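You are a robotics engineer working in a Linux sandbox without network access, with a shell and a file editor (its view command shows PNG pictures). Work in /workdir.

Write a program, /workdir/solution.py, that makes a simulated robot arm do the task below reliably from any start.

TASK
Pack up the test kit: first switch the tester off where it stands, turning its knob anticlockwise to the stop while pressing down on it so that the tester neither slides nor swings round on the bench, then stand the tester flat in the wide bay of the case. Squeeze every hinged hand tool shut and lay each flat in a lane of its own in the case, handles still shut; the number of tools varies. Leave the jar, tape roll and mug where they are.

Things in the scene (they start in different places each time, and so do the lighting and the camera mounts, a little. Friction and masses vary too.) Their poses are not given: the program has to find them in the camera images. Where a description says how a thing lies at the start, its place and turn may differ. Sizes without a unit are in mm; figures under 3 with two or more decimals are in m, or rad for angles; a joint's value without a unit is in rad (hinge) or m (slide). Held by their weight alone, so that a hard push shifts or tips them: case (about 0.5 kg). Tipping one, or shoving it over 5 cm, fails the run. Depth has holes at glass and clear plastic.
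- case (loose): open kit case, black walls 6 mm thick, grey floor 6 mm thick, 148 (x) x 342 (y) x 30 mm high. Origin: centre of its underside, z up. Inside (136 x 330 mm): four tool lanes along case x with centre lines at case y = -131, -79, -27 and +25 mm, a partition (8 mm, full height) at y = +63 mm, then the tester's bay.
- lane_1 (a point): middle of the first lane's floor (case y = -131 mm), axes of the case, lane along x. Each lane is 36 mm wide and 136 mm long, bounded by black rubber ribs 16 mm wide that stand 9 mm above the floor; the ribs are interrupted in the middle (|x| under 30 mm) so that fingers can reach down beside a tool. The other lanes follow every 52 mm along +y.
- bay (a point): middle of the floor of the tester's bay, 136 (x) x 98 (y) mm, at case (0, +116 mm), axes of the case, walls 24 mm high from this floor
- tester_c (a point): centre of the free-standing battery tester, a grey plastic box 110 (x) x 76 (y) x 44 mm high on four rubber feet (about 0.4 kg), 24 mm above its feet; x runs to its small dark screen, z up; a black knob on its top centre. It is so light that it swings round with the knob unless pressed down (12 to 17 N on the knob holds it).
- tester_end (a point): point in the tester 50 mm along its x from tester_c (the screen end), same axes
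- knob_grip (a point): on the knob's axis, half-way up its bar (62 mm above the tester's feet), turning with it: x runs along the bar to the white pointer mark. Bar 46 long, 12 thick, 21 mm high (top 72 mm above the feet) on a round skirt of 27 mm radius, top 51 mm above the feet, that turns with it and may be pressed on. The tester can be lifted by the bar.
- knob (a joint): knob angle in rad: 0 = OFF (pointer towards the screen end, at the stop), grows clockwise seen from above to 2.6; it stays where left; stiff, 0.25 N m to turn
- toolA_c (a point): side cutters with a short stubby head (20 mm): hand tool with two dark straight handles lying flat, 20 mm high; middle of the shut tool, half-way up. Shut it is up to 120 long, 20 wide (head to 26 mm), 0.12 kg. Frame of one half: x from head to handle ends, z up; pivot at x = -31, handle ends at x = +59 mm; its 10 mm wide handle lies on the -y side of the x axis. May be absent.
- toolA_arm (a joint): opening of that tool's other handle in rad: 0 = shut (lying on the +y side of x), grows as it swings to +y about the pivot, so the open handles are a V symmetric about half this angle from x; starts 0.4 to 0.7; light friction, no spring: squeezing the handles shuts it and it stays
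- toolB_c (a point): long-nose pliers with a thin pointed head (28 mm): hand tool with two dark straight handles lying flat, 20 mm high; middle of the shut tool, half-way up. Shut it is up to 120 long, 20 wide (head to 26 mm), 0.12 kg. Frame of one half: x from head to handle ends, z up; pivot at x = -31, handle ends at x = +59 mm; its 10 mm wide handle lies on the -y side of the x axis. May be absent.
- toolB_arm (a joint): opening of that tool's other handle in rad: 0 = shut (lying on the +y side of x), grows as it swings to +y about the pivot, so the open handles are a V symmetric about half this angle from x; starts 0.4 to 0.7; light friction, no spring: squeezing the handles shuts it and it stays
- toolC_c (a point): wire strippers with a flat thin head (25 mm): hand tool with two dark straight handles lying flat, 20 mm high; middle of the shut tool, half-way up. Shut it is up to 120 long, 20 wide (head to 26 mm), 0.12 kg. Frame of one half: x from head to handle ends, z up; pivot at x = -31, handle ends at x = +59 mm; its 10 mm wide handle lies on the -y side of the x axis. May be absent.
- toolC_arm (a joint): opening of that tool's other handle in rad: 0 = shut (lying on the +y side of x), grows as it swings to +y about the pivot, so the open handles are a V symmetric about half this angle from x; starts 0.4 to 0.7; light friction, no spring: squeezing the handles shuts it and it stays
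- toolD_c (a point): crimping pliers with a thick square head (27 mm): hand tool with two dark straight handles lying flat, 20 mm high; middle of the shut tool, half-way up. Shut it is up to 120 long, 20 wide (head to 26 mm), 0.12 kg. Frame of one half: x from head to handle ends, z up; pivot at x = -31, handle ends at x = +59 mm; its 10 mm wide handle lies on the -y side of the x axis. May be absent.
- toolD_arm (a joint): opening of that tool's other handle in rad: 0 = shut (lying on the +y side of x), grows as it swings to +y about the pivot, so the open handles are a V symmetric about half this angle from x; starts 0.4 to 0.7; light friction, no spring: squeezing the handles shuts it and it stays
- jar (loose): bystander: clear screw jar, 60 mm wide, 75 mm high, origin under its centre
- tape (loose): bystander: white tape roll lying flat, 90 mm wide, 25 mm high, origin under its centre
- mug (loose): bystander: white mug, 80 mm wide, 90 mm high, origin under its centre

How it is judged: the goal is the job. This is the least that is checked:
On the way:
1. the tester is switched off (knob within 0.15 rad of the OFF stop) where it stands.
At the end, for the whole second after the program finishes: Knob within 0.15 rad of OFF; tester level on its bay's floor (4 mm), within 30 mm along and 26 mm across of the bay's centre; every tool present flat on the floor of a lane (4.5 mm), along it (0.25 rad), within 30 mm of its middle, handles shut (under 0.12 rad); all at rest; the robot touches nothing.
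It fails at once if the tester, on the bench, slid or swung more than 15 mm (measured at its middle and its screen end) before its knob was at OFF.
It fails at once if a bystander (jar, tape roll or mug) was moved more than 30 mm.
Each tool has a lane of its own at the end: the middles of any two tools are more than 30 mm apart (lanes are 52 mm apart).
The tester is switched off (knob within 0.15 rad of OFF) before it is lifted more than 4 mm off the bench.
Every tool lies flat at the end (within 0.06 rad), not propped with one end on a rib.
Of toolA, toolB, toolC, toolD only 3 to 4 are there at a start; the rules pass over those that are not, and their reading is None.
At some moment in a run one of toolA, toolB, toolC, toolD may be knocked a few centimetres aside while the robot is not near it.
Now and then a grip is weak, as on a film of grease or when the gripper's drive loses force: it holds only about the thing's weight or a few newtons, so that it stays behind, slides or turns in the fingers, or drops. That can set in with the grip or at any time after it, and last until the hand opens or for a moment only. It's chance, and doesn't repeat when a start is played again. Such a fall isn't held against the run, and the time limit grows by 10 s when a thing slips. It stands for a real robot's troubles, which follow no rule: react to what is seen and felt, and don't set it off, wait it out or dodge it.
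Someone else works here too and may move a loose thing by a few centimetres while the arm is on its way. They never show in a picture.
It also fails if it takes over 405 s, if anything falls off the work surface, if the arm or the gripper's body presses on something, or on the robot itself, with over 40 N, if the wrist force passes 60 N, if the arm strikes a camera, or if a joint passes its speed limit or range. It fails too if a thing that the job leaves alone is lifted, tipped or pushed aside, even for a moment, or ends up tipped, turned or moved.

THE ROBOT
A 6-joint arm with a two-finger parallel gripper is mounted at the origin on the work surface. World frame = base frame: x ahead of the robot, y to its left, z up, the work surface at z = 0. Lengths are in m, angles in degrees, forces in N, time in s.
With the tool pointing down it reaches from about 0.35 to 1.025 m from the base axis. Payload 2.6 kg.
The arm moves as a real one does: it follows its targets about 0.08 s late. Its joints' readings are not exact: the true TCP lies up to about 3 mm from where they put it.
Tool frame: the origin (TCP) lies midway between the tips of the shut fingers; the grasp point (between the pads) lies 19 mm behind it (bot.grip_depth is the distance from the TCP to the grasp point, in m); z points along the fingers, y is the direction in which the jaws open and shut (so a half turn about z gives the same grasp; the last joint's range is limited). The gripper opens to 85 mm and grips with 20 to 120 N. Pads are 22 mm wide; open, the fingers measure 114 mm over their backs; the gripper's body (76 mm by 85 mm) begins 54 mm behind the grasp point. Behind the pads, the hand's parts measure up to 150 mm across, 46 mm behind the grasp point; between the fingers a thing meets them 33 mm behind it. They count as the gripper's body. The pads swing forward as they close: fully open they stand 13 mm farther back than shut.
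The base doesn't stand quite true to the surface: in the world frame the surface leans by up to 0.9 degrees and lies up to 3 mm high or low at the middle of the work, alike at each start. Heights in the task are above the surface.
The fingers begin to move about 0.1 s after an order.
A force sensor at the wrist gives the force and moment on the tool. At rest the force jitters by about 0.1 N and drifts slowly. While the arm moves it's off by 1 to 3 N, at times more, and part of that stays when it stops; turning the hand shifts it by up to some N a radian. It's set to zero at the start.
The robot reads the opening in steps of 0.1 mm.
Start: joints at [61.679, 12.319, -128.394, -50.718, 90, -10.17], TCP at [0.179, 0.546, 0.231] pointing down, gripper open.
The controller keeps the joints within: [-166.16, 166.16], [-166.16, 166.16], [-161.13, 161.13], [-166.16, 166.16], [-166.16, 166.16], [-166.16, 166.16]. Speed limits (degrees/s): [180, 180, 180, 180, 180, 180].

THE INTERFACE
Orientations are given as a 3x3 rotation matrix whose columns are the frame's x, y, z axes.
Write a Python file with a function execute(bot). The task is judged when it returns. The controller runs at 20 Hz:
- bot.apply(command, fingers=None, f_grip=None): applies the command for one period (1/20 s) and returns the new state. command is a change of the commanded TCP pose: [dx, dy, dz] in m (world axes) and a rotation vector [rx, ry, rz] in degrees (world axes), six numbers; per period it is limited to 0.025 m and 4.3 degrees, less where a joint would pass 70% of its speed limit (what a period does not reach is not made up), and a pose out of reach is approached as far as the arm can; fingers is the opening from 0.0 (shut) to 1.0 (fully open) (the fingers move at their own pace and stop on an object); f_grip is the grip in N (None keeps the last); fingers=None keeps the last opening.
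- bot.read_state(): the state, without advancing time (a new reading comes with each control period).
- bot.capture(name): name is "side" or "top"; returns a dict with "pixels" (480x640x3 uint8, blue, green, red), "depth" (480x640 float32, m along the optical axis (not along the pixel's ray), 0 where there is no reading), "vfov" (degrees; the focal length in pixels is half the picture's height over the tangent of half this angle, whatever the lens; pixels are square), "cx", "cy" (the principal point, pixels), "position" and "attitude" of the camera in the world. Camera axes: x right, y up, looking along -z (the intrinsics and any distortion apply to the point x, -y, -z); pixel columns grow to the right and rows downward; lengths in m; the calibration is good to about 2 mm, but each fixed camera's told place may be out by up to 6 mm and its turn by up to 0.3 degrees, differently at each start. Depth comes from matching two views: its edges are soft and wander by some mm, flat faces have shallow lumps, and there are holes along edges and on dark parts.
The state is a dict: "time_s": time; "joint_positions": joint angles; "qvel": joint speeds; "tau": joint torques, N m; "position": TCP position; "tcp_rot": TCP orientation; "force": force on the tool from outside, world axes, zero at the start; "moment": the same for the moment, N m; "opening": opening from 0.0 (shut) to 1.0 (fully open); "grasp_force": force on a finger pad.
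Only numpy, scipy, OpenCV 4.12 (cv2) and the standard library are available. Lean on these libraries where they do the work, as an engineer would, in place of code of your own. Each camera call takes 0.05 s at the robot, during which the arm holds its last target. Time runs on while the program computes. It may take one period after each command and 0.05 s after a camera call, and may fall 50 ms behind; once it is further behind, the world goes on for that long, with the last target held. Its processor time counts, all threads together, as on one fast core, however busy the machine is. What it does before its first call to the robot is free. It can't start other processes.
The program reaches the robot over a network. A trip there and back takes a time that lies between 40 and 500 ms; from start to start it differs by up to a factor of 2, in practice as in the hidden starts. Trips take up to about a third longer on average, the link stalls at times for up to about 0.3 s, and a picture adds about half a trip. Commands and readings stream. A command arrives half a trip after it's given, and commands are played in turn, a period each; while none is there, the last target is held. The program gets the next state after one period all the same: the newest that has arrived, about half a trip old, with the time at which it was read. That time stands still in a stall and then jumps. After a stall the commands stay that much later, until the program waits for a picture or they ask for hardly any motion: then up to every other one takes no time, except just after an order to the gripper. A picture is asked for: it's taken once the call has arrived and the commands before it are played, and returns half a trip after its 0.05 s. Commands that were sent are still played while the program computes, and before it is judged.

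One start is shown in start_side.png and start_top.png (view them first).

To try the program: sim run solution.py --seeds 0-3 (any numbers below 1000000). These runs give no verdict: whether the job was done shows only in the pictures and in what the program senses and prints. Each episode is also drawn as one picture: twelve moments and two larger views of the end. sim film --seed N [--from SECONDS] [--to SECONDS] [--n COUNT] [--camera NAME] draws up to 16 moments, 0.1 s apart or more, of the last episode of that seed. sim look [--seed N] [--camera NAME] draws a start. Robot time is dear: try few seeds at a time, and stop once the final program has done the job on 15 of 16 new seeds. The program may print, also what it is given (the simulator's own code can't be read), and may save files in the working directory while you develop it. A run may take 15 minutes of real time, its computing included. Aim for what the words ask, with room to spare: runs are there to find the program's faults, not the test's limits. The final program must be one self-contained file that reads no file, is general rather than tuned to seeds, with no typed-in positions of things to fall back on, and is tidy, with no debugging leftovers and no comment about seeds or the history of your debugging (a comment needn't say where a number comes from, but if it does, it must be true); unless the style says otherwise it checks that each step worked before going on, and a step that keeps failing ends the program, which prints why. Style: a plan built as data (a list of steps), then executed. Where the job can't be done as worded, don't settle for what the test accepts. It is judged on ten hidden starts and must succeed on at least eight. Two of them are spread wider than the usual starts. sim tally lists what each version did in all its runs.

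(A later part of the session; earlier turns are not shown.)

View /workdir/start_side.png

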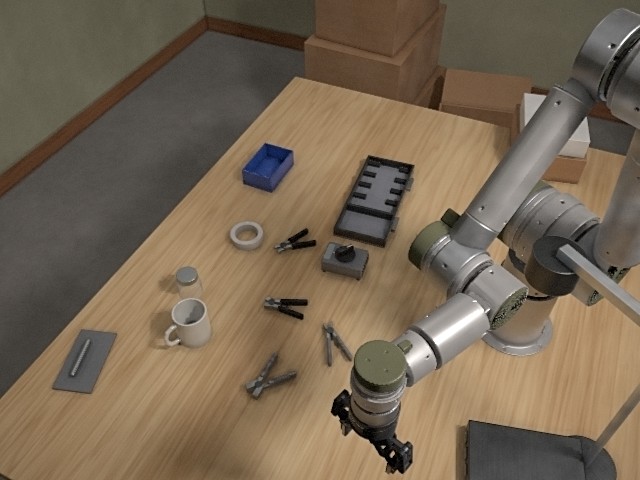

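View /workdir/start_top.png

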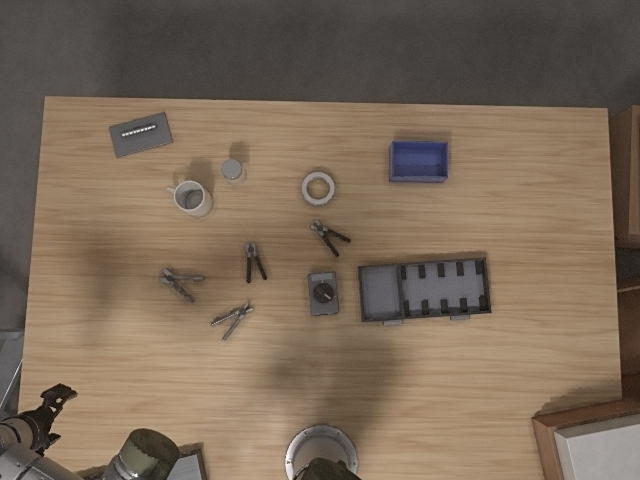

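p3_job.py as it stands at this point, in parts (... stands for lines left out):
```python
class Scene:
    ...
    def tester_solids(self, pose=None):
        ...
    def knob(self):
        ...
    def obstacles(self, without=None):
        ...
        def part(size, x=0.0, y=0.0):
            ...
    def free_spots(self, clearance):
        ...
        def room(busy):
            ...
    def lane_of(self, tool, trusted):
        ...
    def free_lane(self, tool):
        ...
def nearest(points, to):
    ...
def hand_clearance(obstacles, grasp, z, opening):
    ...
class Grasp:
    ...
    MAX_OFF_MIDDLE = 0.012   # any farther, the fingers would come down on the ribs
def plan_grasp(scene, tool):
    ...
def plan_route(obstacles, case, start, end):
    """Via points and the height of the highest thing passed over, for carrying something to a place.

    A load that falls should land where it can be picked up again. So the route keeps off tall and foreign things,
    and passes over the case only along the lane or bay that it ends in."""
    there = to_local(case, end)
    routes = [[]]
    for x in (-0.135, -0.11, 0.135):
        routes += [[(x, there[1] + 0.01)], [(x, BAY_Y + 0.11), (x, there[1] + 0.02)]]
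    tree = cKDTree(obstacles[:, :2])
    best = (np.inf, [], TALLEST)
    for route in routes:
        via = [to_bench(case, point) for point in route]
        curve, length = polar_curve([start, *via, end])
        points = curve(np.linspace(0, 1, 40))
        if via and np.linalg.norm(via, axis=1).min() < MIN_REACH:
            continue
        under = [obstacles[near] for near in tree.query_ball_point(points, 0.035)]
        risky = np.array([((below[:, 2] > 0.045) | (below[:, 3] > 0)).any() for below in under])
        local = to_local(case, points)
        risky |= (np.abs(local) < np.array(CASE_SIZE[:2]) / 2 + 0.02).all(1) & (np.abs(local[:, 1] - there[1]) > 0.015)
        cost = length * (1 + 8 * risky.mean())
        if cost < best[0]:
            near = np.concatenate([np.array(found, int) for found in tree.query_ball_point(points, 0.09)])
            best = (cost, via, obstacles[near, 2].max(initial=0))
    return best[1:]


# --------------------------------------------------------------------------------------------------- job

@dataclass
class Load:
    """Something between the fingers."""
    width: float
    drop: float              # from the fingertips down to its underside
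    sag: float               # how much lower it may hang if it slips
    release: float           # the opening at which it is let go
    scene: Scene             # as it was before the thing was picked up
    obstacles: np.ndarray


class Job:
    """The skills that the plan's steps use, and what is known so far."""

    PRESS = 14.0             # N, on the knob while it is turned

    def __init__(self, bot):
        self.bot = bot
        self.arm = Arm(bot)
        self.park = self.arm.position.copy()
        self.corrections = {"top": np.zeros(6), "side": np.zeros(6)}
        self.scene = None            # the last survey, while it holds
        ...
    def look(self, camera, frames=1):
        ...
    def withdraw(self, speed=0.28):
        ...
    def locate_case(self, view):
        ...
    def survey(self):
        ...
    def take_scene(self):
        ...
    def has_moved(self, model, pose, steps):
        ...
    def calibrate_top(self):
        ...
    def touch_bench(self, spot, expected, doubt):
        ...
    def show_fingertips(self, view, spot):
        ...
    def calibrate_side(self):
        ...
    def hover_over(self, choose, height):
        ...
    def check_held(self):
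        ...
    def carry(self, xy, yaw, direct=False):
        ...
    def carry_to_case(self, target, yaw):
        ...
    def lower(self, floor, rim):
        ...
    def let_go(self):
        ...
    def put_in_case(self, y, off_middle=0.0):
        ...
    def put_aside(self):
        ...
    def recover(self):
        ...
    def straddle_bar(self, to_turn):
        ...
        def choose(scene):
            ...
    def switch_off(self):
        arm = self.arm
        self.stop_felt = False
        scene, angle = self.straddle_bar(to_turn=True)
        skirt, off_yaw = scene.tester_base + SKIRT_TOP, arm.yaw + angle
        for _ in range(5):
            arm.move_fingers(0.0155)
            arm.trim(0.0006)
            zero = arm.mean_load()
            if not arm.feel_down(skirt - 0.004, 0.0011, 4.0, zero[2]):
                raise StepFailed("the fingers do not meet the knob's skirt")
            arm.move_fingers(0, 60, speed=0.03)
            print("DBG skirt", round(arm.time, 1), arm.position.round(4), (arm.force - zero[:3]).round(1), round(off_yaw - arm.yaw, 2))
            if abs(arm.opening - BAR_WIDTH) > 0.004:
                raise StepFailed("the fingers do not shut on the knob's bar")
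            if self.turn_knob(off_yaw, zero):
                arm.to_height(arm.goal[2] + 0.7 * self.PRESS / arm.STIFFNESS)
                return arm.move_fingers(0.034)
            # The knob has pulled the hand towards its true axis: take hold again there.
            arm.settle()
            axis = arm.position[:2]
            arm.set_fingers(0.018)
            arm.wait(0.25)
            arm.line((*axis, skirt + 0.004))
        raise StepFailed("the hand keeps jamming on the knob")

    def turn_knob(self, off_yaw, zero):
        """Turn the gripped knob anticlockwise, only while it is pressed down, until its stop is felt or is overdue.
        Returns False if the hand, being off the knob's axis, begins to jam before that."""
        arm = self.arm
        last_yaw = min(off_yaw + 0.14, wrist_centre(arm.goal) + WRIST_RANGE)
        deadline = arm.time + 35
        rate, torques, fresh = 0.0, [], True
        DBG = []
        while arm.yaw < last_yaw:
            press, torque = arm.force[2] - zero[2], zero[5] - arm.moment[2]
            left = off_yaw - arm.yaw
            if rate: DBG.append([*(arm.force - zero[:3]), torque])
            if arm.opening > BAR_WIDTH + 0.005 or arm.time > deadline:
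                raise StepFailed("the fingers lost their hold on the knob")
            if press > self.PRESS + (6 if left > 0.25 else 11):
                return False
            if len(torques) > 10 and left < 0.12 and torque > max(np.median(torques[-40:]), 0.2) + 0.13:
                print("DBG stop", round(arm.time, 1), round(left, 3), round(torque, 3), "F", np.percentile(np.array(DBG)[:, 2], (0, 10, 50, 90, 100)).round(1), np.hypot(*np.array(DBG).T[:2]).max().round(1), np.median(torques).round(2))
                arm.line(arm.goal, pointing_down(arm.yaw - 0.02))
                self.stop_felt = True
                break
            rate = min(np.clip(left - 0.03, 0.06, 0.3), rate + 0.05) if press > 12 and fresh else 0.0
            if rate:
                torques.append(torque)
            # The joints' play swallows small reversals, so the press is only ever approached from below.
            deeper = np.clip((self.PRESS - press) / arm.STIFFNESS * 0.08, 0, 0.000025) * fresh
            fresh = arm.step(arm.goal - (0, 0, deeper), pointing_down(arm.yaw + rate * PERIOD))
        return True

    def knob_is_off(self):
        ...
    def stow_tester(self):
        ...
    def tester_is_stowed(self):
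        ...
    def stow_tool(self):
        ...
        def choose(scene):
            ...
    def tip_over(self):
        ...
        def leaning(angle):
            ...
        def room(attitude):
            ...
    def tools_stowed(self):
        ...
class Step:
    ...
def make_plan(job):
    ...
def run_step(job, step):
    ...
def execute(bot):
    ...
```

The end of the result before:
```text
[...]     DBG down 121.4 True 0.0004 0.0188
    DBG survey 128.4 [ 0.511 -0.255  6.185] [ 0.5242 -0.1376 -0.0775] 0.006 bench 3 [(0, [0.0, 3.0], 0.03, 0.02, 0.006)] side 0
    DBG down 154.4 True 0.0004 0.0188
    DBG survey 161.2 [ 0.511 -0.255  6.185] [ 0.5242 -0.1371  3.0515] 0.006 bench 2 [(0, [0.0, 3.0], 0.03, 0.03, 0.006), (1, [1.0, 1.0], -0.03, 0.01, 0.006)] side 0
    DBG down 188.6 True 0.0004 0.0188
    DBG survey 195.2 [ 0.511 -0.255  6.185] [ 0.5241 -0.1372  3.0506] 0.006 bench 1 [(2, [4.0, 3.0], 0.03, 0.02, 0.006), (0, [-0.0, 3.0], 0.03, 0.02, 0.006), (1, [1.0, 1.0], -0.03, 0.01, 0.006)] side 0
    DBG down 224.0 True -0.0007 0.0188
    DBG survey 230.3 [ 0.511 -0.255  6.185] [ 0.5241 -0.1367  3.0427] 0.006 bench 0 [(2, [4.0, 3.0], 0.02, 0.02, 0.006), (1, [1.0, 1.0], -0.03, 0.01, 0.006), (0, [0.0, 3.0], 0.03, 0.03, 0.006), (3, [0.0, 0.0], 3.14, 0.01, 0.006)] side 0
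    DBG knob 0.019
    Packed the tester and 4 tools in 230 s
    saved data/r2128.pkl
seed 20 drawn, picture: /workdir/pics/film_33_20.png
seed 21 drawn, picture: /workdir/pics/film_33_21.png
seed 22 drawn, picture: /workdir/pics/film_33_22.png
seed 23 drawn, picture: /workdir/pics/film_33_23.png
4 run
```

```bash
cd /workdir; python3 - <<'E'
def rep(a,b):
    global s
    assert a in s,a
    s=s.replace(a,b)
s=open('p3_job.py').read()
rep("if press > self.PRESS + (6 if left > 0.25 else 11):","if press > self.JAM:")
rep("while it is turned\n","while it is turned\n    JAM = 24.0               # N, a press that shows the hand to be off the knob's axis\n")
rep("skirt - 0.004, 0.0011, 4.0","skirt - 0.004, 0.0009, 4.0")
open('p3_job.py','w').write(s)
E
cat > build.sh <<'E'
cat p1_vision.py p2_arm.py p3_job.py | grep -v DBG > solution.py
E
sh build.sh; awk 'length>120{print FILENAME":"NR": "length}' solution.py; cat solution.py | sed -n '1,60p;560,1400p'
```

```text
solution.py:1357: 122
"""Pack the test kit: switch the tester off, stand it in its bay, and lay every hand tool, shut, in a lane.

Things are found by fitting the silhouettes of simple 3D models to the top camera's picture, after that camera
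has been calibrated on the robot's own fingertips. The side camera, which sees under the hand, confirms that a
thing is still in its place just before the hand goes down. Every contact is made under force guard.

Units are m, rad, N and s. After calibration all poses are in the bench frame, whose plane z = 0 is the bench.
"""
from dataclasses import dataclass, field
from typing import Callable

import cv2
import numpy as np
from scipy.interpolate import PchipInterpolator
from scipy.optimize import least_squares
from scipy.spatial import cKDTree
from scipy.spatial.transform import Rotation

# The kit
CASE_SIZE = (0.148, 0.342, 0.030)
CASE_FLOOR = 0.006
LANES_Y = (-0.131, -0.079, -0.027, 0.025)
PARTITION_Y = 0.063
BAY_Y = 0.116
TESTER_SIZE = (0.110, 0.076)
TESTER_TOP = 0.046
SKIRT_TOP = 0.051
SKIRT_RADIUS = 0.027
BAR_TOP = 0.072
BAR_WIDTH = 0.012
KNOB_RANGE = 2.6
HANDLE_LENGTH = 0.090        # from the pivot
HANDLE_WIDTH = 0.010
TOOL_HEIGHT = 0.020
NEARLY_SHUT = 0.15           # only a tool opened less than this can lie on its side
RIB_HEIGHT = 0.009
TALLEST = 0.095              # nothing on the bench is higher

# The robot
PERIOD = 0.05
MAX_OPENING = 0.085
SHOULDER_OFFSET = 0.10       # sideways distance of the hand from the plane of the first joint
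WRIST_RANGE = np.radians(158)
TRAVEL_HEIGHT = 0.13
MIN_REACH = 0.41
TIME_LIMIT = 405.0

# The bird's-eye map of the bench
CELL = 0.0025
MAP_X = np.arange(0.15, 1.0, CELL)
MAP_Y = np.arange(-0.70, 0.70, CELL)


class StepFailed(Exception):
    """An attempt at a step went wrong; the message says how."""


# ---------------------------------------------------------------------------------------------- geometry

def wrap(angle, period=2 * np.pi):
    scores = cv2.matchTemplate(padded[low[1]:high[1] + 2 * reach, low[0]:high[0] + 2 * reach],
                               (drawn - drawn[near].mean()) * near, cv2.TM_CCORR)
    shift = np.array(cv2.minMaxLoc(scores)[3]) - reach
    middle = np.vstack(solids).mean(0)
    per_metre = (view.project(middle + np.eye(3)[:2] * 0.01) - view.project(middle)).T / 0.01
    start = np.array(pose, float)
    start[:2] += np.linalg.solve(per_metre, shift)
    return view.fit(model, start, steps, ignore)


def find_fingertips(view, position, attitude):
    """How far the shut fingertips seem to be (x, y) from where the robot has them, and the quality of the fit."""
    def place(solid, shift):
        return solid @ attitude.T + position + (*shift, 0)

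    def model(shift):
        return [place(solid, shift) for solid in SHUT_FINGERS]

    def knuckles(shift):
        return view.silhouette([place(box((-0.02, 0.02), (-0.08, 0.08), (-0.1, -0.04)), shift)])

    shift, _ = search(view, model, (0, 0), (0.002, 0.002), knuckles((0, 0)), 7)
    return view.fit(model, shift, (0.002, 0.002), knuckles(shift))


def camera_correction(view, points, pixels, slack):
    """The likeliest small error of the camera's told pose, given the pixels at which known points were seen.

    All the points may be out by one unknown multiple of their slack vectors."""
    spread = np.array([0.004] * 3 + [0.003] * 3)

    def residual(scaled):
        view.correct(scaled[:6] * spread)
        seen = view.project(np.array(points) + scaled[6] * np.array(slack))
        return np.r_[(seen - pixels).ravel() / 0.35, scaled]

    best = least_squares(residual, np.zeros(7))
    if np.abs(best.fun).max() > 6:
        raise StepFailed("the sightings for the camera's calibration disagree")
    return best.x[:6] * spread


# --------------------------------------------------------------------------------------------------- arm

def pointing_down(yaw):
    """The hand's attitude with its pads' width along yaw, so that the jaws shut across it."""
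    c, s = np.cos(yaw), np.sin(yaw)
    return np.array([[c, s, 0], [s, -c, 0], [0, 0, -1.0]])


def rotation_between(start, end):
    return Rotation.from_matrix(end @ start.T).as_rotvec()


def wrist_centre(xy):
    """The hand's yaw at which the last joint is in the middle of its range."""
    return np.arctan2(xy[1], xy[0]) - np.arcsin(SHOULDER_OFFSET / np.hypot(*xy[:2]))


def grip_yaw(xy, direction, near=None):
    """Of the yaws that line the hand up with a direction, the one within the wrist's range nearest another."""
    centre = wrist_centre(xy)
    options = centre + wrap(direction - centre, np.pi) + np.pi * np.array([-1, 0, 1])
    options = options[np.abs(options - centre) < WRIST_RANGE - 0.1]
    return options[np.abs(options - (centre if near is None else near)).argmin()]


def polar_curve(points):
    """A smooth curve through some points that bends round the base. Returns it, over 0 to 1, and its length."""
    points = np.array(points)
    polar = np.c_[np.hypot(*points.T), np.arctan2(points[:, 1], points[:, 0])]
    legs = np.hypot(np.diff(polar[:, 0]), np.diff(polar[:, 1]) * (polar[1:, 0] + polar[:-1, 0]) / 2) + 1e-6
    spline = PchipInterpolator(np.r_[0, np.cumsum(legs)] / legs.sum(), polar)

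    def curve(share):
        radius, bearing = spline(share).T
        return (radius * heading(bearing)).T

    return curve, legs.sum()


class Arm:
    """Smooth and guarded moves in the bench frame. The readings lag the commands by up to half a second."""

    STIFFNESS = 12000.0      # N/m, of the hand against the bench

    def __init__(self, bot):
        self.bot = bot
        self.fingers, self.grip = None, None
        self.use_frame(Frame())

    def use_frame(self, bench):
        self.bench = bench
        self.read()
        self.goal, self.goal_attitude = self.position, self.attitude

    def read(self, state=None):
        state = state or self.bot.read_state()
        self.time = state["time_s"]
        self.position, self.attitude = self.bench.express(state["position"], state["tcp_rot"])
        self.force, self.moment = state["force"] @ self.bench.rotation, state["moment"] @ self.bench.rotation
        self.opening = state["opening"] * MAX_OPENING
        self.joints = np.radians(state["joint_positions"])
        self.still = np.abs(state["qvel"]).max() < 0.5

    @property
    def yaw(self):
        """The commanded yaw, counted on through whole turns as the last joint is."""
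        rough = self.joints[0] - self.joints[5]
        return rough + wrap(np.arctan2(self.goal_attitude[1, 0], self.goal_attitude[0, 0]) - rough)

    def step(self, position=None, attitude=None):
        """Command a pose for one period. Tells whether a new reading came."""
        position = self.goal if position is None else np.array(position, float)
        attitude = self.goal_attitude if attitude is None else attitude
        shift = self.bench.rotation @ (position - self.goal)
        turn = self.bench.rotation @ rotation_between(self.goal_attitude, attitude)
        self.goal, self.goal_attitude = position, attitude
        before = self.time
        self.read(self.bot.apply(np.r_[shift, np.degrees(turn)], self.fingers, self.grip))
        return self.time > before

    def wait(self, seconds):
        for _ in range(round(seconds / PERIOD)):
            self.step()

    def settle(self):
        """Wait until the commands are played and the arm is at rest."""
        self.wait(0.35)
        calm = 0
        for _ in range(50):
            if self.step():
                calm = calm + 1 if self.still else 0
            if calm >= 3:
                break

    def mean_load(self):
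        """Force and moment, averaged over a moment."""
        loads = []
        for _ in range(4):
            self.step()
            loads.append(np.r_[self.force, self.moment])
        return np.mean(loads, 0)

    def _follow(self, path, seconds):
        count = max(int(np.ceil(seconds / PERIOD)), 2)
        for share in (1 - np.cos(np.pi * np.arange(1, count + 1) / count)) / 2:
            self.step(*path(share))

    def line(self, position, attitude=None, speed=0.15):
        """Move straight, at about a mean speed."""
        start, start_attitude = self.goal, self.goal_attitude
        shift = np.array(position) - start
        turn = np.zeros(3) if attitude is None else rotation_between(start_attitude, attitude)
        length = np.linalg.norm(shift)
        self._follow(lambda a: (start + a * shift, Rotation.from_rotvec(a * turn).as_matrix() @ start_attitude),
                     max(length / speed, np.sqrt(length / speed * 0.7), np.linalg.norm(turn) / 0.75))

    def to_height(self, z, speed=0.15):
        self.line((*self.goal[:2], z), speed=speed)

    def travel(self, xy, z, yaw, speed=0.28, via=()):
        """Swing round the base to a place, pointing down, by way of some points."""
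        curve, length = polar_curve([self.goal[:2], *via, xy])
        start = np.array([self.goal[2], self.yaw])
        change = (z, yaw) - start

        def path(share):
            height, hand_yaw = start + share * change
            return (*curve(share), height), pointing_down(hand_yaw)

        length = np.hypot(length, change[0])
        self._follow(path, max(length / speed, np.sqrt(length / speed), abs(change[1]) / 0.85))

    def trim(self, tolerance=0.001):
        """Come to rest and take out what is left between the commanded and the measured pose."""
        goal, attitude = self.goal, self.goal_attitude
        self.settle()
        for _ in range(2):
            if np.linalg.norm(self.position - goal) > tolerance:
                self.goal, self.goal_attitude = self.position, self.attitude
                self.line(goal, attitude)
                self.settle()
        if np.linalg.norm(self.position - goal) > 0.005:
            self.goal, self.goal_attitude = self.position, self.attitude
            raise StepFailed("the arm does not reach its goal")

    def feel_down(self, z, lead, limit, zero):
        """Go down to a height, never commanding more than lead beyond the last reading, which bounds the force
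        of a contact. Stops and eases off if the upward force rises by limit above zero; tells whether it did."""
        lag = self.position[2] - self.goal[2]
        arrived = 0
        while self.force[2] - zero < limit:
            room = lead - (self.position[2] - self.goal[2] - lag)
            drop = min(max(min(room, lead / 8), 0.00003), self.goal[2] - z)
            if self.step(self.goal - (0, 0, drop)) and drop < 1e-7:
                arrived += 1
                if arrived > 12 or (arrived > 3 and self.position[2] - lag < z + 0.0004):
                    return False
        self.step((*self.goal[:2], max(self.goal[2], self.position[2] - lag - limit / self.STIFFNESS)))
        return True

    def set_fingers(self, width, grip=None):
        self.fingers = float(np.clip(width / MAX_OPENING, 0, 1))
        self.grip = grip or self.grip

    def move_fingers(self, width, grip=None, speed=0.06):
        """Open or shut the fingers gently and wait until they stop."""
        for passing in np.linspace(self.opening, width, int(abs(width - self.opening) / speed / PERIOD) + 2)[1:]:
            self.set_fingers(passing, grip)
            self.step()
        self.wait(0.35)
        history = []
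        for _ in range(40):
            if self.step():
                history.append(self.opening)
            if len(history) >= 4 and np.ptp(history[-4:]) < 0.00025:
                break


# ------------------------------------------------------------------------------------------------- scene

@dataclass
class Scene:
    """What one look from above found."""
    view: View
    case: np.ndarray
    tester: np.ndarray
    tester_base: float
    tools: list

    def tester_solids(self, pose=None):
        return [s + (0, 0, self.tester_base) for s in tester_model(self.tester if pose is None else pose)]

    def knob(self):
        return find_knob(self.view, self.tester, self.tester_base)

    def obstacles(self, without=None):
        """Points (x, y, top, foreign) of everything on the bench but one tool or the tester.
        Foreign points belong to things that are not part of the kit."""
        length, width, height = CASE_SIZE
        known = case_model(self.case) + self.tester_solids() + [s for t in self.tools for s in t.solids()]
        unknown = ~grow(self.view.silhouette(known), 4) & ~self.view.hidden
        low = map_points()[self.view.bird_view(self.view.cover * unknown, 0.012) > 0.6]
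        tall = self.view.points[unknown & self.view.valid & (self.view.height > 0.045)]
        tall = tall[np.abs(tall[:, 2] - 0.07) < 0.04, :2]

        def part(size, x=0.0, y=0.0):
            return posed(self.case, centred_box(*size, 0, 0) + (x, y, 0))

        ribs = [part((0.036, 0.014), x, y) for x in (-0.049, 0.049) for y in np.r_[LANES_Y, LANES_Y[0] - 0.052] + 0.026]
        layers = [(case_model(self.case), height), ([part((length - 0.016, width - 0.016))], CASE_FLOOR),
                  (ribs, CASE_FLOOR + RIB_HEIGHT), ([part((length, 0.006), y=PARTITION_Y)], height)]
        layers += [(tool.solids(), tool.base + TOOL_HEIGHT) for tool in self.tools if tool is not without]
        if without is not self.tester:
            layers += [(self.tester_solids(), self.tester_base + SKIRT_TOP),
                       ([disc(self.tester, 0.023, 0)], self.tester_base + BAR_TOP)]
        tops = np.zeros((len(MAP_X), len(MAP_Y)))
        for solids, top in layers:
            tops[footprint(solids)] = top
        return np.vstack([np.c_[map_points()[tops > 0], tops[tops > 0], np.zeros((tops > 0).sum())],
                          np.c_[low, np.tile((0.03, 1), (len(low), 1))],
                          np.c_[tall, np.tile((TALLEST, 1), (len(tall), 1))]])

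    def free_spots(self, clearance):
        """Points within easy reach that have bare bench all round, and more of it towards tall things."""
        def room(busy):
            free = self.view.bird_view(busy, 0) < 0.3
            return cv2.distanceTransform(free.astype(np.uint8), cv2.DIST_L2, 5) * CELL

        height = self.view.height
        points = map_points()
        radius = np.linalg.norm(points, axis=2)
        usable = (radius > 0.46) & (radius < 0.80) & (np.abs(points[..., 1]) < 1.2 * points[..., 0])
        free = room((self.view.cover > 0.5) | (np.abs(height) > 0.02)) * (usable & (room(height > 0.04) > 0.11))
        if free.max() < 0.06:
            raise StepFailed("there is no free spot on the bench")
        return points[free > min(clearance, 0.9 * free.max())]

    def lane_of(self, tool, trusted):
        """The lane in which a tool lies flat, straight and shut, or None.

        The camera's word is asked less strictly for the trusted lanes, where the hand has felt it to be so.
        trusted maps each of them to whether its tool is known not to be on its side."""
        ends = to_local(self.case, to_bench(tool.pose, [(-tool.pose[4], 0), (HANDLE_LENGTH, 0)]))
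< truncated lines 347-603 >
...  def show_fingertips(self, view, spot):
        """Tip the hand sideways so that the camera sees its fingertips against the bare bench at a spot.
        Returns sightings: the tips' place, their pixel, and the direction in which their model is in doubt."""
        arm = self.arm
        ray = view.position - (*spot, 0)
        place = np.array([*spot, 0]) + ray * 0.11 / ray[2]
        outward = wrist_centre(place)
        slant = np.arctan2(ray[:2] @ heading(outward + np.pi / 2), ray[2])
        level = pointing_down(outward + np.pi / 2)
        sightings = []
        for tilt in np.radians([-40, 40]) - slant:
            if abs(tilt) > np.radians(46):
                continue
            arm.line(place, Rotation.from_rotvec([*(tilt * heading(outward)), 0]).as_matrix() @ level)
            arm.settle()
            view = self.look("top")
            shift, quality = find_fingertips(view, arm.position, arm.attitude)
            if quality > 0.9:
                sightings.append((arm.position, view.project(arm.position + (*shift, 0)), 0.002 * arm.attitude[:, 2]))
        arm.goal, arm.goal_attitude = arm.position, arm.attitude
        arm.line((*place[:2], TRAVEL_HEIGHT), level)
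        return sightings

    def calibrate_side(self):
        """Bring the side camera into agreement with the top one on the things that both see."""
        scene = self.survey()
        view = self.look("side")
        things = [(case_model, scene.case, BOX_STEPS), (tester_model, scene.tester, BOX_STEPS)]
        things += [(tool_model, tool.pose, TOOL_STEPS[:3] + (0, 0)) for tool in scene.tools]
        points, shifts = [], []
        for model, pose, steps in things:
            seen, quality = search(view, model, pose, steps, view.hidden, 10)
            if quality > 0.8 and not (view.hidden & view.silhouette(model(pose))).any():
                points.append(np.vstack(model(pose)).mean(0))
                shifts.append(np.vstack(model(seen)).mean(0) - points[-1])
        if not points:
            raise StepFailed("the side camera sees none of the things")
        points, shifts = np.array(points), np.array(shifts)
        distances = np.linalg.norm(shifts[:, None] - shifts, axis=2)
        agree = distances[distances.sum(1).argmin()] < 0.008
        self.corrections["side"] = camera_correction(view, points[agree], view.project(points + shifts)[agree],
                                                     np.zeros(3))

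    # Picking up and putting down

    def hover_over(self, choose, height):
        """Bring the hand over a thing, and start anew if it was moved meanwhile.

        choose(scene) gives the hand's pose (x, y, yaw), the arguments for has_moved, and a result to return."""
        previous = np.full(2, np.inf)
        for _ in range(4):
            scene = self.take_scene()
            hand, (model, pose, steps), result = choose(scene)
            self.arm.travel(hand[:2], height, hand[2])
            if np.linalg.norm(previous - pose[:2]) < 0.004 or not self.has_moved(model, pose, steps):
                return scene, result
            previous = pose[:2]
        raise StepFailed("the thing does not stay in its place")

    def check_held(self):
        if self.arm.opening < self.load.width - 0.006:
            self.load = None
            raise StepFailed("it slipped out of the fingers")

    def carry(self, xy, yaw, direct=False):
        """Lift the load and take it to above a place, high enough even if it has slipped."""
        arm, load = self.arm, self.load
        via, top = ((), TALLEST) if direct else plan_route(load.obstacles, self.case, arm.goal[:2], xy)
        z = max(top, CASE_SIZE[2]) + load.drop + load.sag + 0.005
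        if arm.goal[2] < z:
            arm.to_height(z, speed=0.08)
        self.check_held()
        arm.travel(xy, z, yaw, 0.19, via)
        self.check_held()

    def carry_to_case(self, target, yaw):
        """Carry the load to a point and a yaw in the case's frame, following the case if it was moved meanwhile."""
        confirmed = False
        for attempt in range(3):
            case = self.case
            self.carry(to_bench(case, target), case[2] + yaw, direct=attempt > 0)
            if confirmed or not self.has_moved(case_model, case, BOX_STEPS):
                return
            self.withdraw(0.2)
            confirmed = np.linalg.norm((self.locate_case(self.look("top")) - case) * (1, 1, 0.15)) < 0.004
        raise StepFailed("the case does not stay in its place")

    def lower(self, floor, rim):
        """Lower the load past a rim until it rests. Returns how far above its height on the floor that is,
        or None if nothing was felt. A load that has turned in the fingers is pressed level again."""
        arm, load = self.arm, self.load
        z = floor + load.drop
        arm.to_height(min(arm.goal[2], rim + load.drop + load.sag), speed=0.08)
        arm.trim(0.003)
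        zero = arm.mean_load()[2]
        self.check_held()
        hit = arm.feel_down(rim + load.drop + 0.005, 0.008, 4.0, zero)
        if not hit:
            arm.trim()
            hit = arm.feel_down(z + 0.004, 0.0032, 4.0, zero) or arm.feel_down(z - 0.009, 0.0016, 4.0, zero)
        if hit and arm.position[2] > z + 0.003:
            arm.settle()
            hit = arm.feel_down(z - 0.002, 0.0024, 13.0, zero)
        self.check_held()
        return arm.position[2] - z if hit else None

    def let_go(self):
        arm = self.arm
        arm.move_fingers(self.load.release, speed=0.04)
        self.load = None
        arm.to_height(arm.goal[2] + 0.025, speed=0.06)

    def put_in_case(self, y, off_middle=0.0):
        """Put the load down across the case at a given y; it is held so far from its middle along the hand's x.
        Tells whether it was felt to rest squarely on the floor."""
        yaw = grip_yaw(to_bench(self.case, (0, y)), self.case[2], self.arm.yaw) - self.case[2]
        self.carry_to_case((off_middle * np.cos(yaw), y), yaw)
        above = self.lower(CASE_FLOOR, CASE_SIZE[2])
        if above is not None and above > 0.017:
            raise StepFailed("it does not go down into the case")
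        seated = above is not None and abs(above) < 0.004 and self.arm.opening < self.load.width + 0.001
        self.let_go()
        return seated

    def put_aside(self):
        """Put the load down on a free piece of bench, from where it can be picked up afresh."""
        spot = nearest(self.load.scene.free_spots(0.085), self.arm.goal[:2])
        self.carry(spot, grip_yaw(spot, self.arm.yaw, self.arm.yaw))
        self.lower(0.0, 0.005)
        self.let_go()

    def recover(self):
        """After a failed attempt, get the hand empty and clear of everything."""
        arm = self.arm
        self.scene = None
        try:
            if self.load is not None:
                self.put_aside()
        except StepFailed:
            if self.load is not None:
                raise
        if arm.goal[2] < TALLEST and arm.fingers == 0 and arm.opening > 0.004:
            arm.move_fingers(arm.opening + 0.012)
        self.withdraw()

    # The tester

    def straddle_bar(self, to_turn):
        """Lower the open fingers on both sides of the knob's bar, to just above the skirt."""
        arm = self.arm

        def choose(scene):
            knob, angle = scene.knob()
            xy = (knob[:2] + scene.tester[:2]) / 2 if scene.tester_base == 0 else knob[:2]
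            if to_turn:
                yaw = grip_yaw(xy, knob[2], wrist_centre(xy) - angle / 2)
            else:
                yaw = grip_yaw(xy, scene.tester[2] if scene.tester_base == 0 else knob[2])
            thing = (case_model, scene.case) if scene.tester_base else (tester_model, scene.tester)
            return (*xy, yaw), (*thing, BOX_STEPS), angle

        arm.set_fingers(0.036, 20)
        scene, angle = self.hover_over(choose, 0.17)
        arm.to_height(scene.tester_base + BAR_TOP + (0.016 if scene.tester_base else 0.003))
        arm.trim(0.0007)
        if arm.feel_down(scene.tester_base + SKIRT_TOP + 0.004, 0.003, 4.0, arm.mean_load()[2]):
            if arm.position[2] > scene.tester_base + BAR_TOP - 0.008:
                raise StepFailed("the fingers came down on something beside the knob")
            arm.to_height(arm.position[2] + 0.003)
        return scene, angle

    def switch_off(self):
        arm = self.arm
        self.stop_felt = False
        scene, angle = self.straddle_bar(to_turn=True)
        skirt, off_yaw = scene.tester_base + SKIRT_TOP, arm.yaw + angle
        for _ in range(5):
            arm.move_fingers(0.0155)
            arm.trim(0.0006)
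            zero = arm.mean_load()
            if not arm.feel_down(skirt - 0.004, 0.0009, 4.0, zero[2]):
                raise StepFailed("the fingers do not meet the knob's skirt")
            arm.move_fingers(0, 60, speed=0.03)
            if abs(arm.opening - BAR_WIDTH) > 0.004:
                raise StepFailed("the fingers do not shut on the knob's bar")
            if self.turn_knob(off_yaw, zero):
                arm.to_height(arm.goal[2] + 0.7 * self.PRESS / arm.STIFFNESS)
                return arm.move_fingers(0.034)
            # The knob has pulled the hand towards its true axis: take hold again there.
            arm.settle()
            axis = arm.position[:2]
            arm.set_fingers(0.018)
            arm.wait(0.25)
            arm.line((*axis, skirt + 0.004))
        raise StepFailed("the hand keeps jamming on the knob")

    def turn_knob(self, off_yaw, zero):
        """Turn the gripped knob anticlockwise, only while it is pressed down, until its stop is felt or is overdue.
        Returns False if the hand, being off the knob's axis, begins to jam before that."""
        arm = self.arm
        last_yaw = min(off_yaw + 0.14, wrist_centre(arm.goal) + WRIST_RANGE)
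        deadline = arm.time + 35
        rate, torques, fresh = 0.0, [], True
        while arm.yaw < last_yaw:
            press, torque = arm.force[2] - zero[2], zero[5] - arm.moment[2]
            left = off_yaw - arm.yaw
            if arm.opening > BAR_WIDTH + 0.005 or arm.time > deadline:
                raise StepFailed("the fingers lost their hold on the knob")
            if press > self.JAM:
                return False
            if len(torques) > 10 and left < 0.12 and torque > max(np.median(torques[-40:]), 0.2) + 0.13:
                arm.line(arm.goal, pointing_down(arm.yaw - 0.02))
                self.stop_felt = True
                break
            rate = min(np.clip(left - 0.03, 0.06, 0.3), rate + 0.05) if press > 12 and fresh else 0.0
            if rate:
                torques.append(torque)
            # The joints' play swallows small reversals, so the press is only ever approached from below.
            deeper = np.clip((self.PRESS - press) / arm.STIFFNESS * 0.08, 0, 0.000025) * fresh
            fresh = arm.step(arm.goal - (0, 0, deeper), pointing_down(arm.yaw + rate * PERIOD))
        return True

    def knob_is_off(self):
        return self.survey().knob()[1] < (0.17 if self.stop_felt else 0.05)

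    def stow_tester(self):
        arm = self.arm
        self.tester_seated = False
        scene, _ = self.straddle_bar(to_turn=False)
        arm.move_fingers(0, 60)
        if abs(arm.opening - BAR_WIDTH) > 0.004:
            raise StepFailed("the fingers do not shut on the knob's bar")
        self.load = Load(BAR_WIDTH, arm.goal[2] - scene.tester_base, 0.018, 0.034, scene, scene.obstacles(scene.tester))
        self.tester_seated = self.put_in_case(BAY_Y)

    def tester_is_stowed(self):
        scene = self.survey()
        corners = to_local(scene.case, scene.tester_solids()[0][:, :2]) - (0, BAY_Y)
        slack = 0.008 if self.tester_seated else 0.003
        return scene.tester_base == CASE_FLOOR and (np.abs(corners) < (0.068 + slack, 0.049 + slack)).all()

    # The tools

    def stow_tool(self):
        """Squeeze one tool shut and lay it in a lane. Tools that lie astray in the case come first."""
        arm = self.arm

        def choose(scene):
            grasps = [plan_grasp(scene, tool) for tool in scene.tools if tool.lane is None]
            if not grasps:
                raise StepFailed("a tool is missing from the pictures")
            grasp = max(grasps, key=lambda g: (g.gap > 0, g.tool.base > 0, g.merit))
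            if grasp.gap < -0.002:
                raise StepFailed("the hand cannot get at a tool without touching something that must stay")
            arm.set_fingers(grasp.opening, 20)
            tool = grasp.tool
            thing = (case_model, scene.case, BOX_STEPS) if tool.base else (tool_model, tool.pose, TOOL_STEPS[:3] + (0, 0))
            return (*grasp.pose[:2], grip_yaw(grasp.pose[:2], grasp.pose[2])), thing, grasp

        scene, grasp = self.hover_over(choose, 0.15)
        tool = grasp.tool
        self.trusted_lanes = {lane: flat for lane, flat in self.trusted_lanes.items()
                              if lane in [other.lane for other in scene.tools]}
        arm.to_height(max(tool.base + TOOL_HEIGHT, (CASE_SIZE[2] + 0.008) * (tool.base > 0)) + 0.003 + tool.base / 3)
        arm.trim()
        if arm.feel_down(grasp.z, 0.003, 4.0, arm.mean_load()[2]):
            if arm.position[2] > tool.base + TOOL_HEIGHT - 0.009:
                raise StepFailed("the fingers came down on something beside the tool")
            arm.to_height(arm.position[2] + 0.003)
        arm.move_fingers(0, 30, speed=0.05)
        if not 0.015 < arm.opening < (0.0215 if grasp.along > -0.01 and not tool.on_side else 0.03):
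            raise StepFailed("the handles are not shut between the fingers")
        self.load = Load(2 * HANDLE_WIDTH, arm.goal[2] - tool.base, 0.055, 0.030, scene, scene.obstacles(tool))
        lane = scene.free_lane(tool)
        if tool.on_side:
            self.tip_over()
        elif lane is None or abs(grasp.along) > Grasp.MAX_OFF_MIDDLE:
            self.put_aside()
        elif self.put_in_case(LANES_Y[lane], grasp.along * np.cos(arm.yaw - grasp.pose[2])):
            self.trusted_lanes[lane] = tool.pose[3] > NEARLY_SHUT

    def tip_over(self):
        """Lay a tool that is held on its side flat on the bench: lean it past its point of balance and let go."""
        arm = self.arm
        spot = nearest(self.load.scene.free_spots(0.11), arm.goal[:2])
        yaw = grip_yaw(spot, wrist_centre(spot), arm.yaw)
        self.carry(spot, yaw)
        upright = arm.goal_attitude

        def leaning(angle):
            return Rotation.from_rotvec([*(angle * heading(yaw)), 0]).as_matrix() @ upright

        def room(attitude):
            return np.linalg.norm(self.load.obstacles[:, :2] - (spot - 0.1 * attitude[:2, 2]), axis=1).min()

        lean = max(leaning(np.radians(56)), leaning(np.radians(-56)), key=room)
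        arm.line((*spot, TRAVEL_HEIGHT), lean)
        arm.to_height(0.027)
        arm.trim()
        arm.feel_down(0.012, 0.0018, 3.0, arm.mean_load()[2])
```

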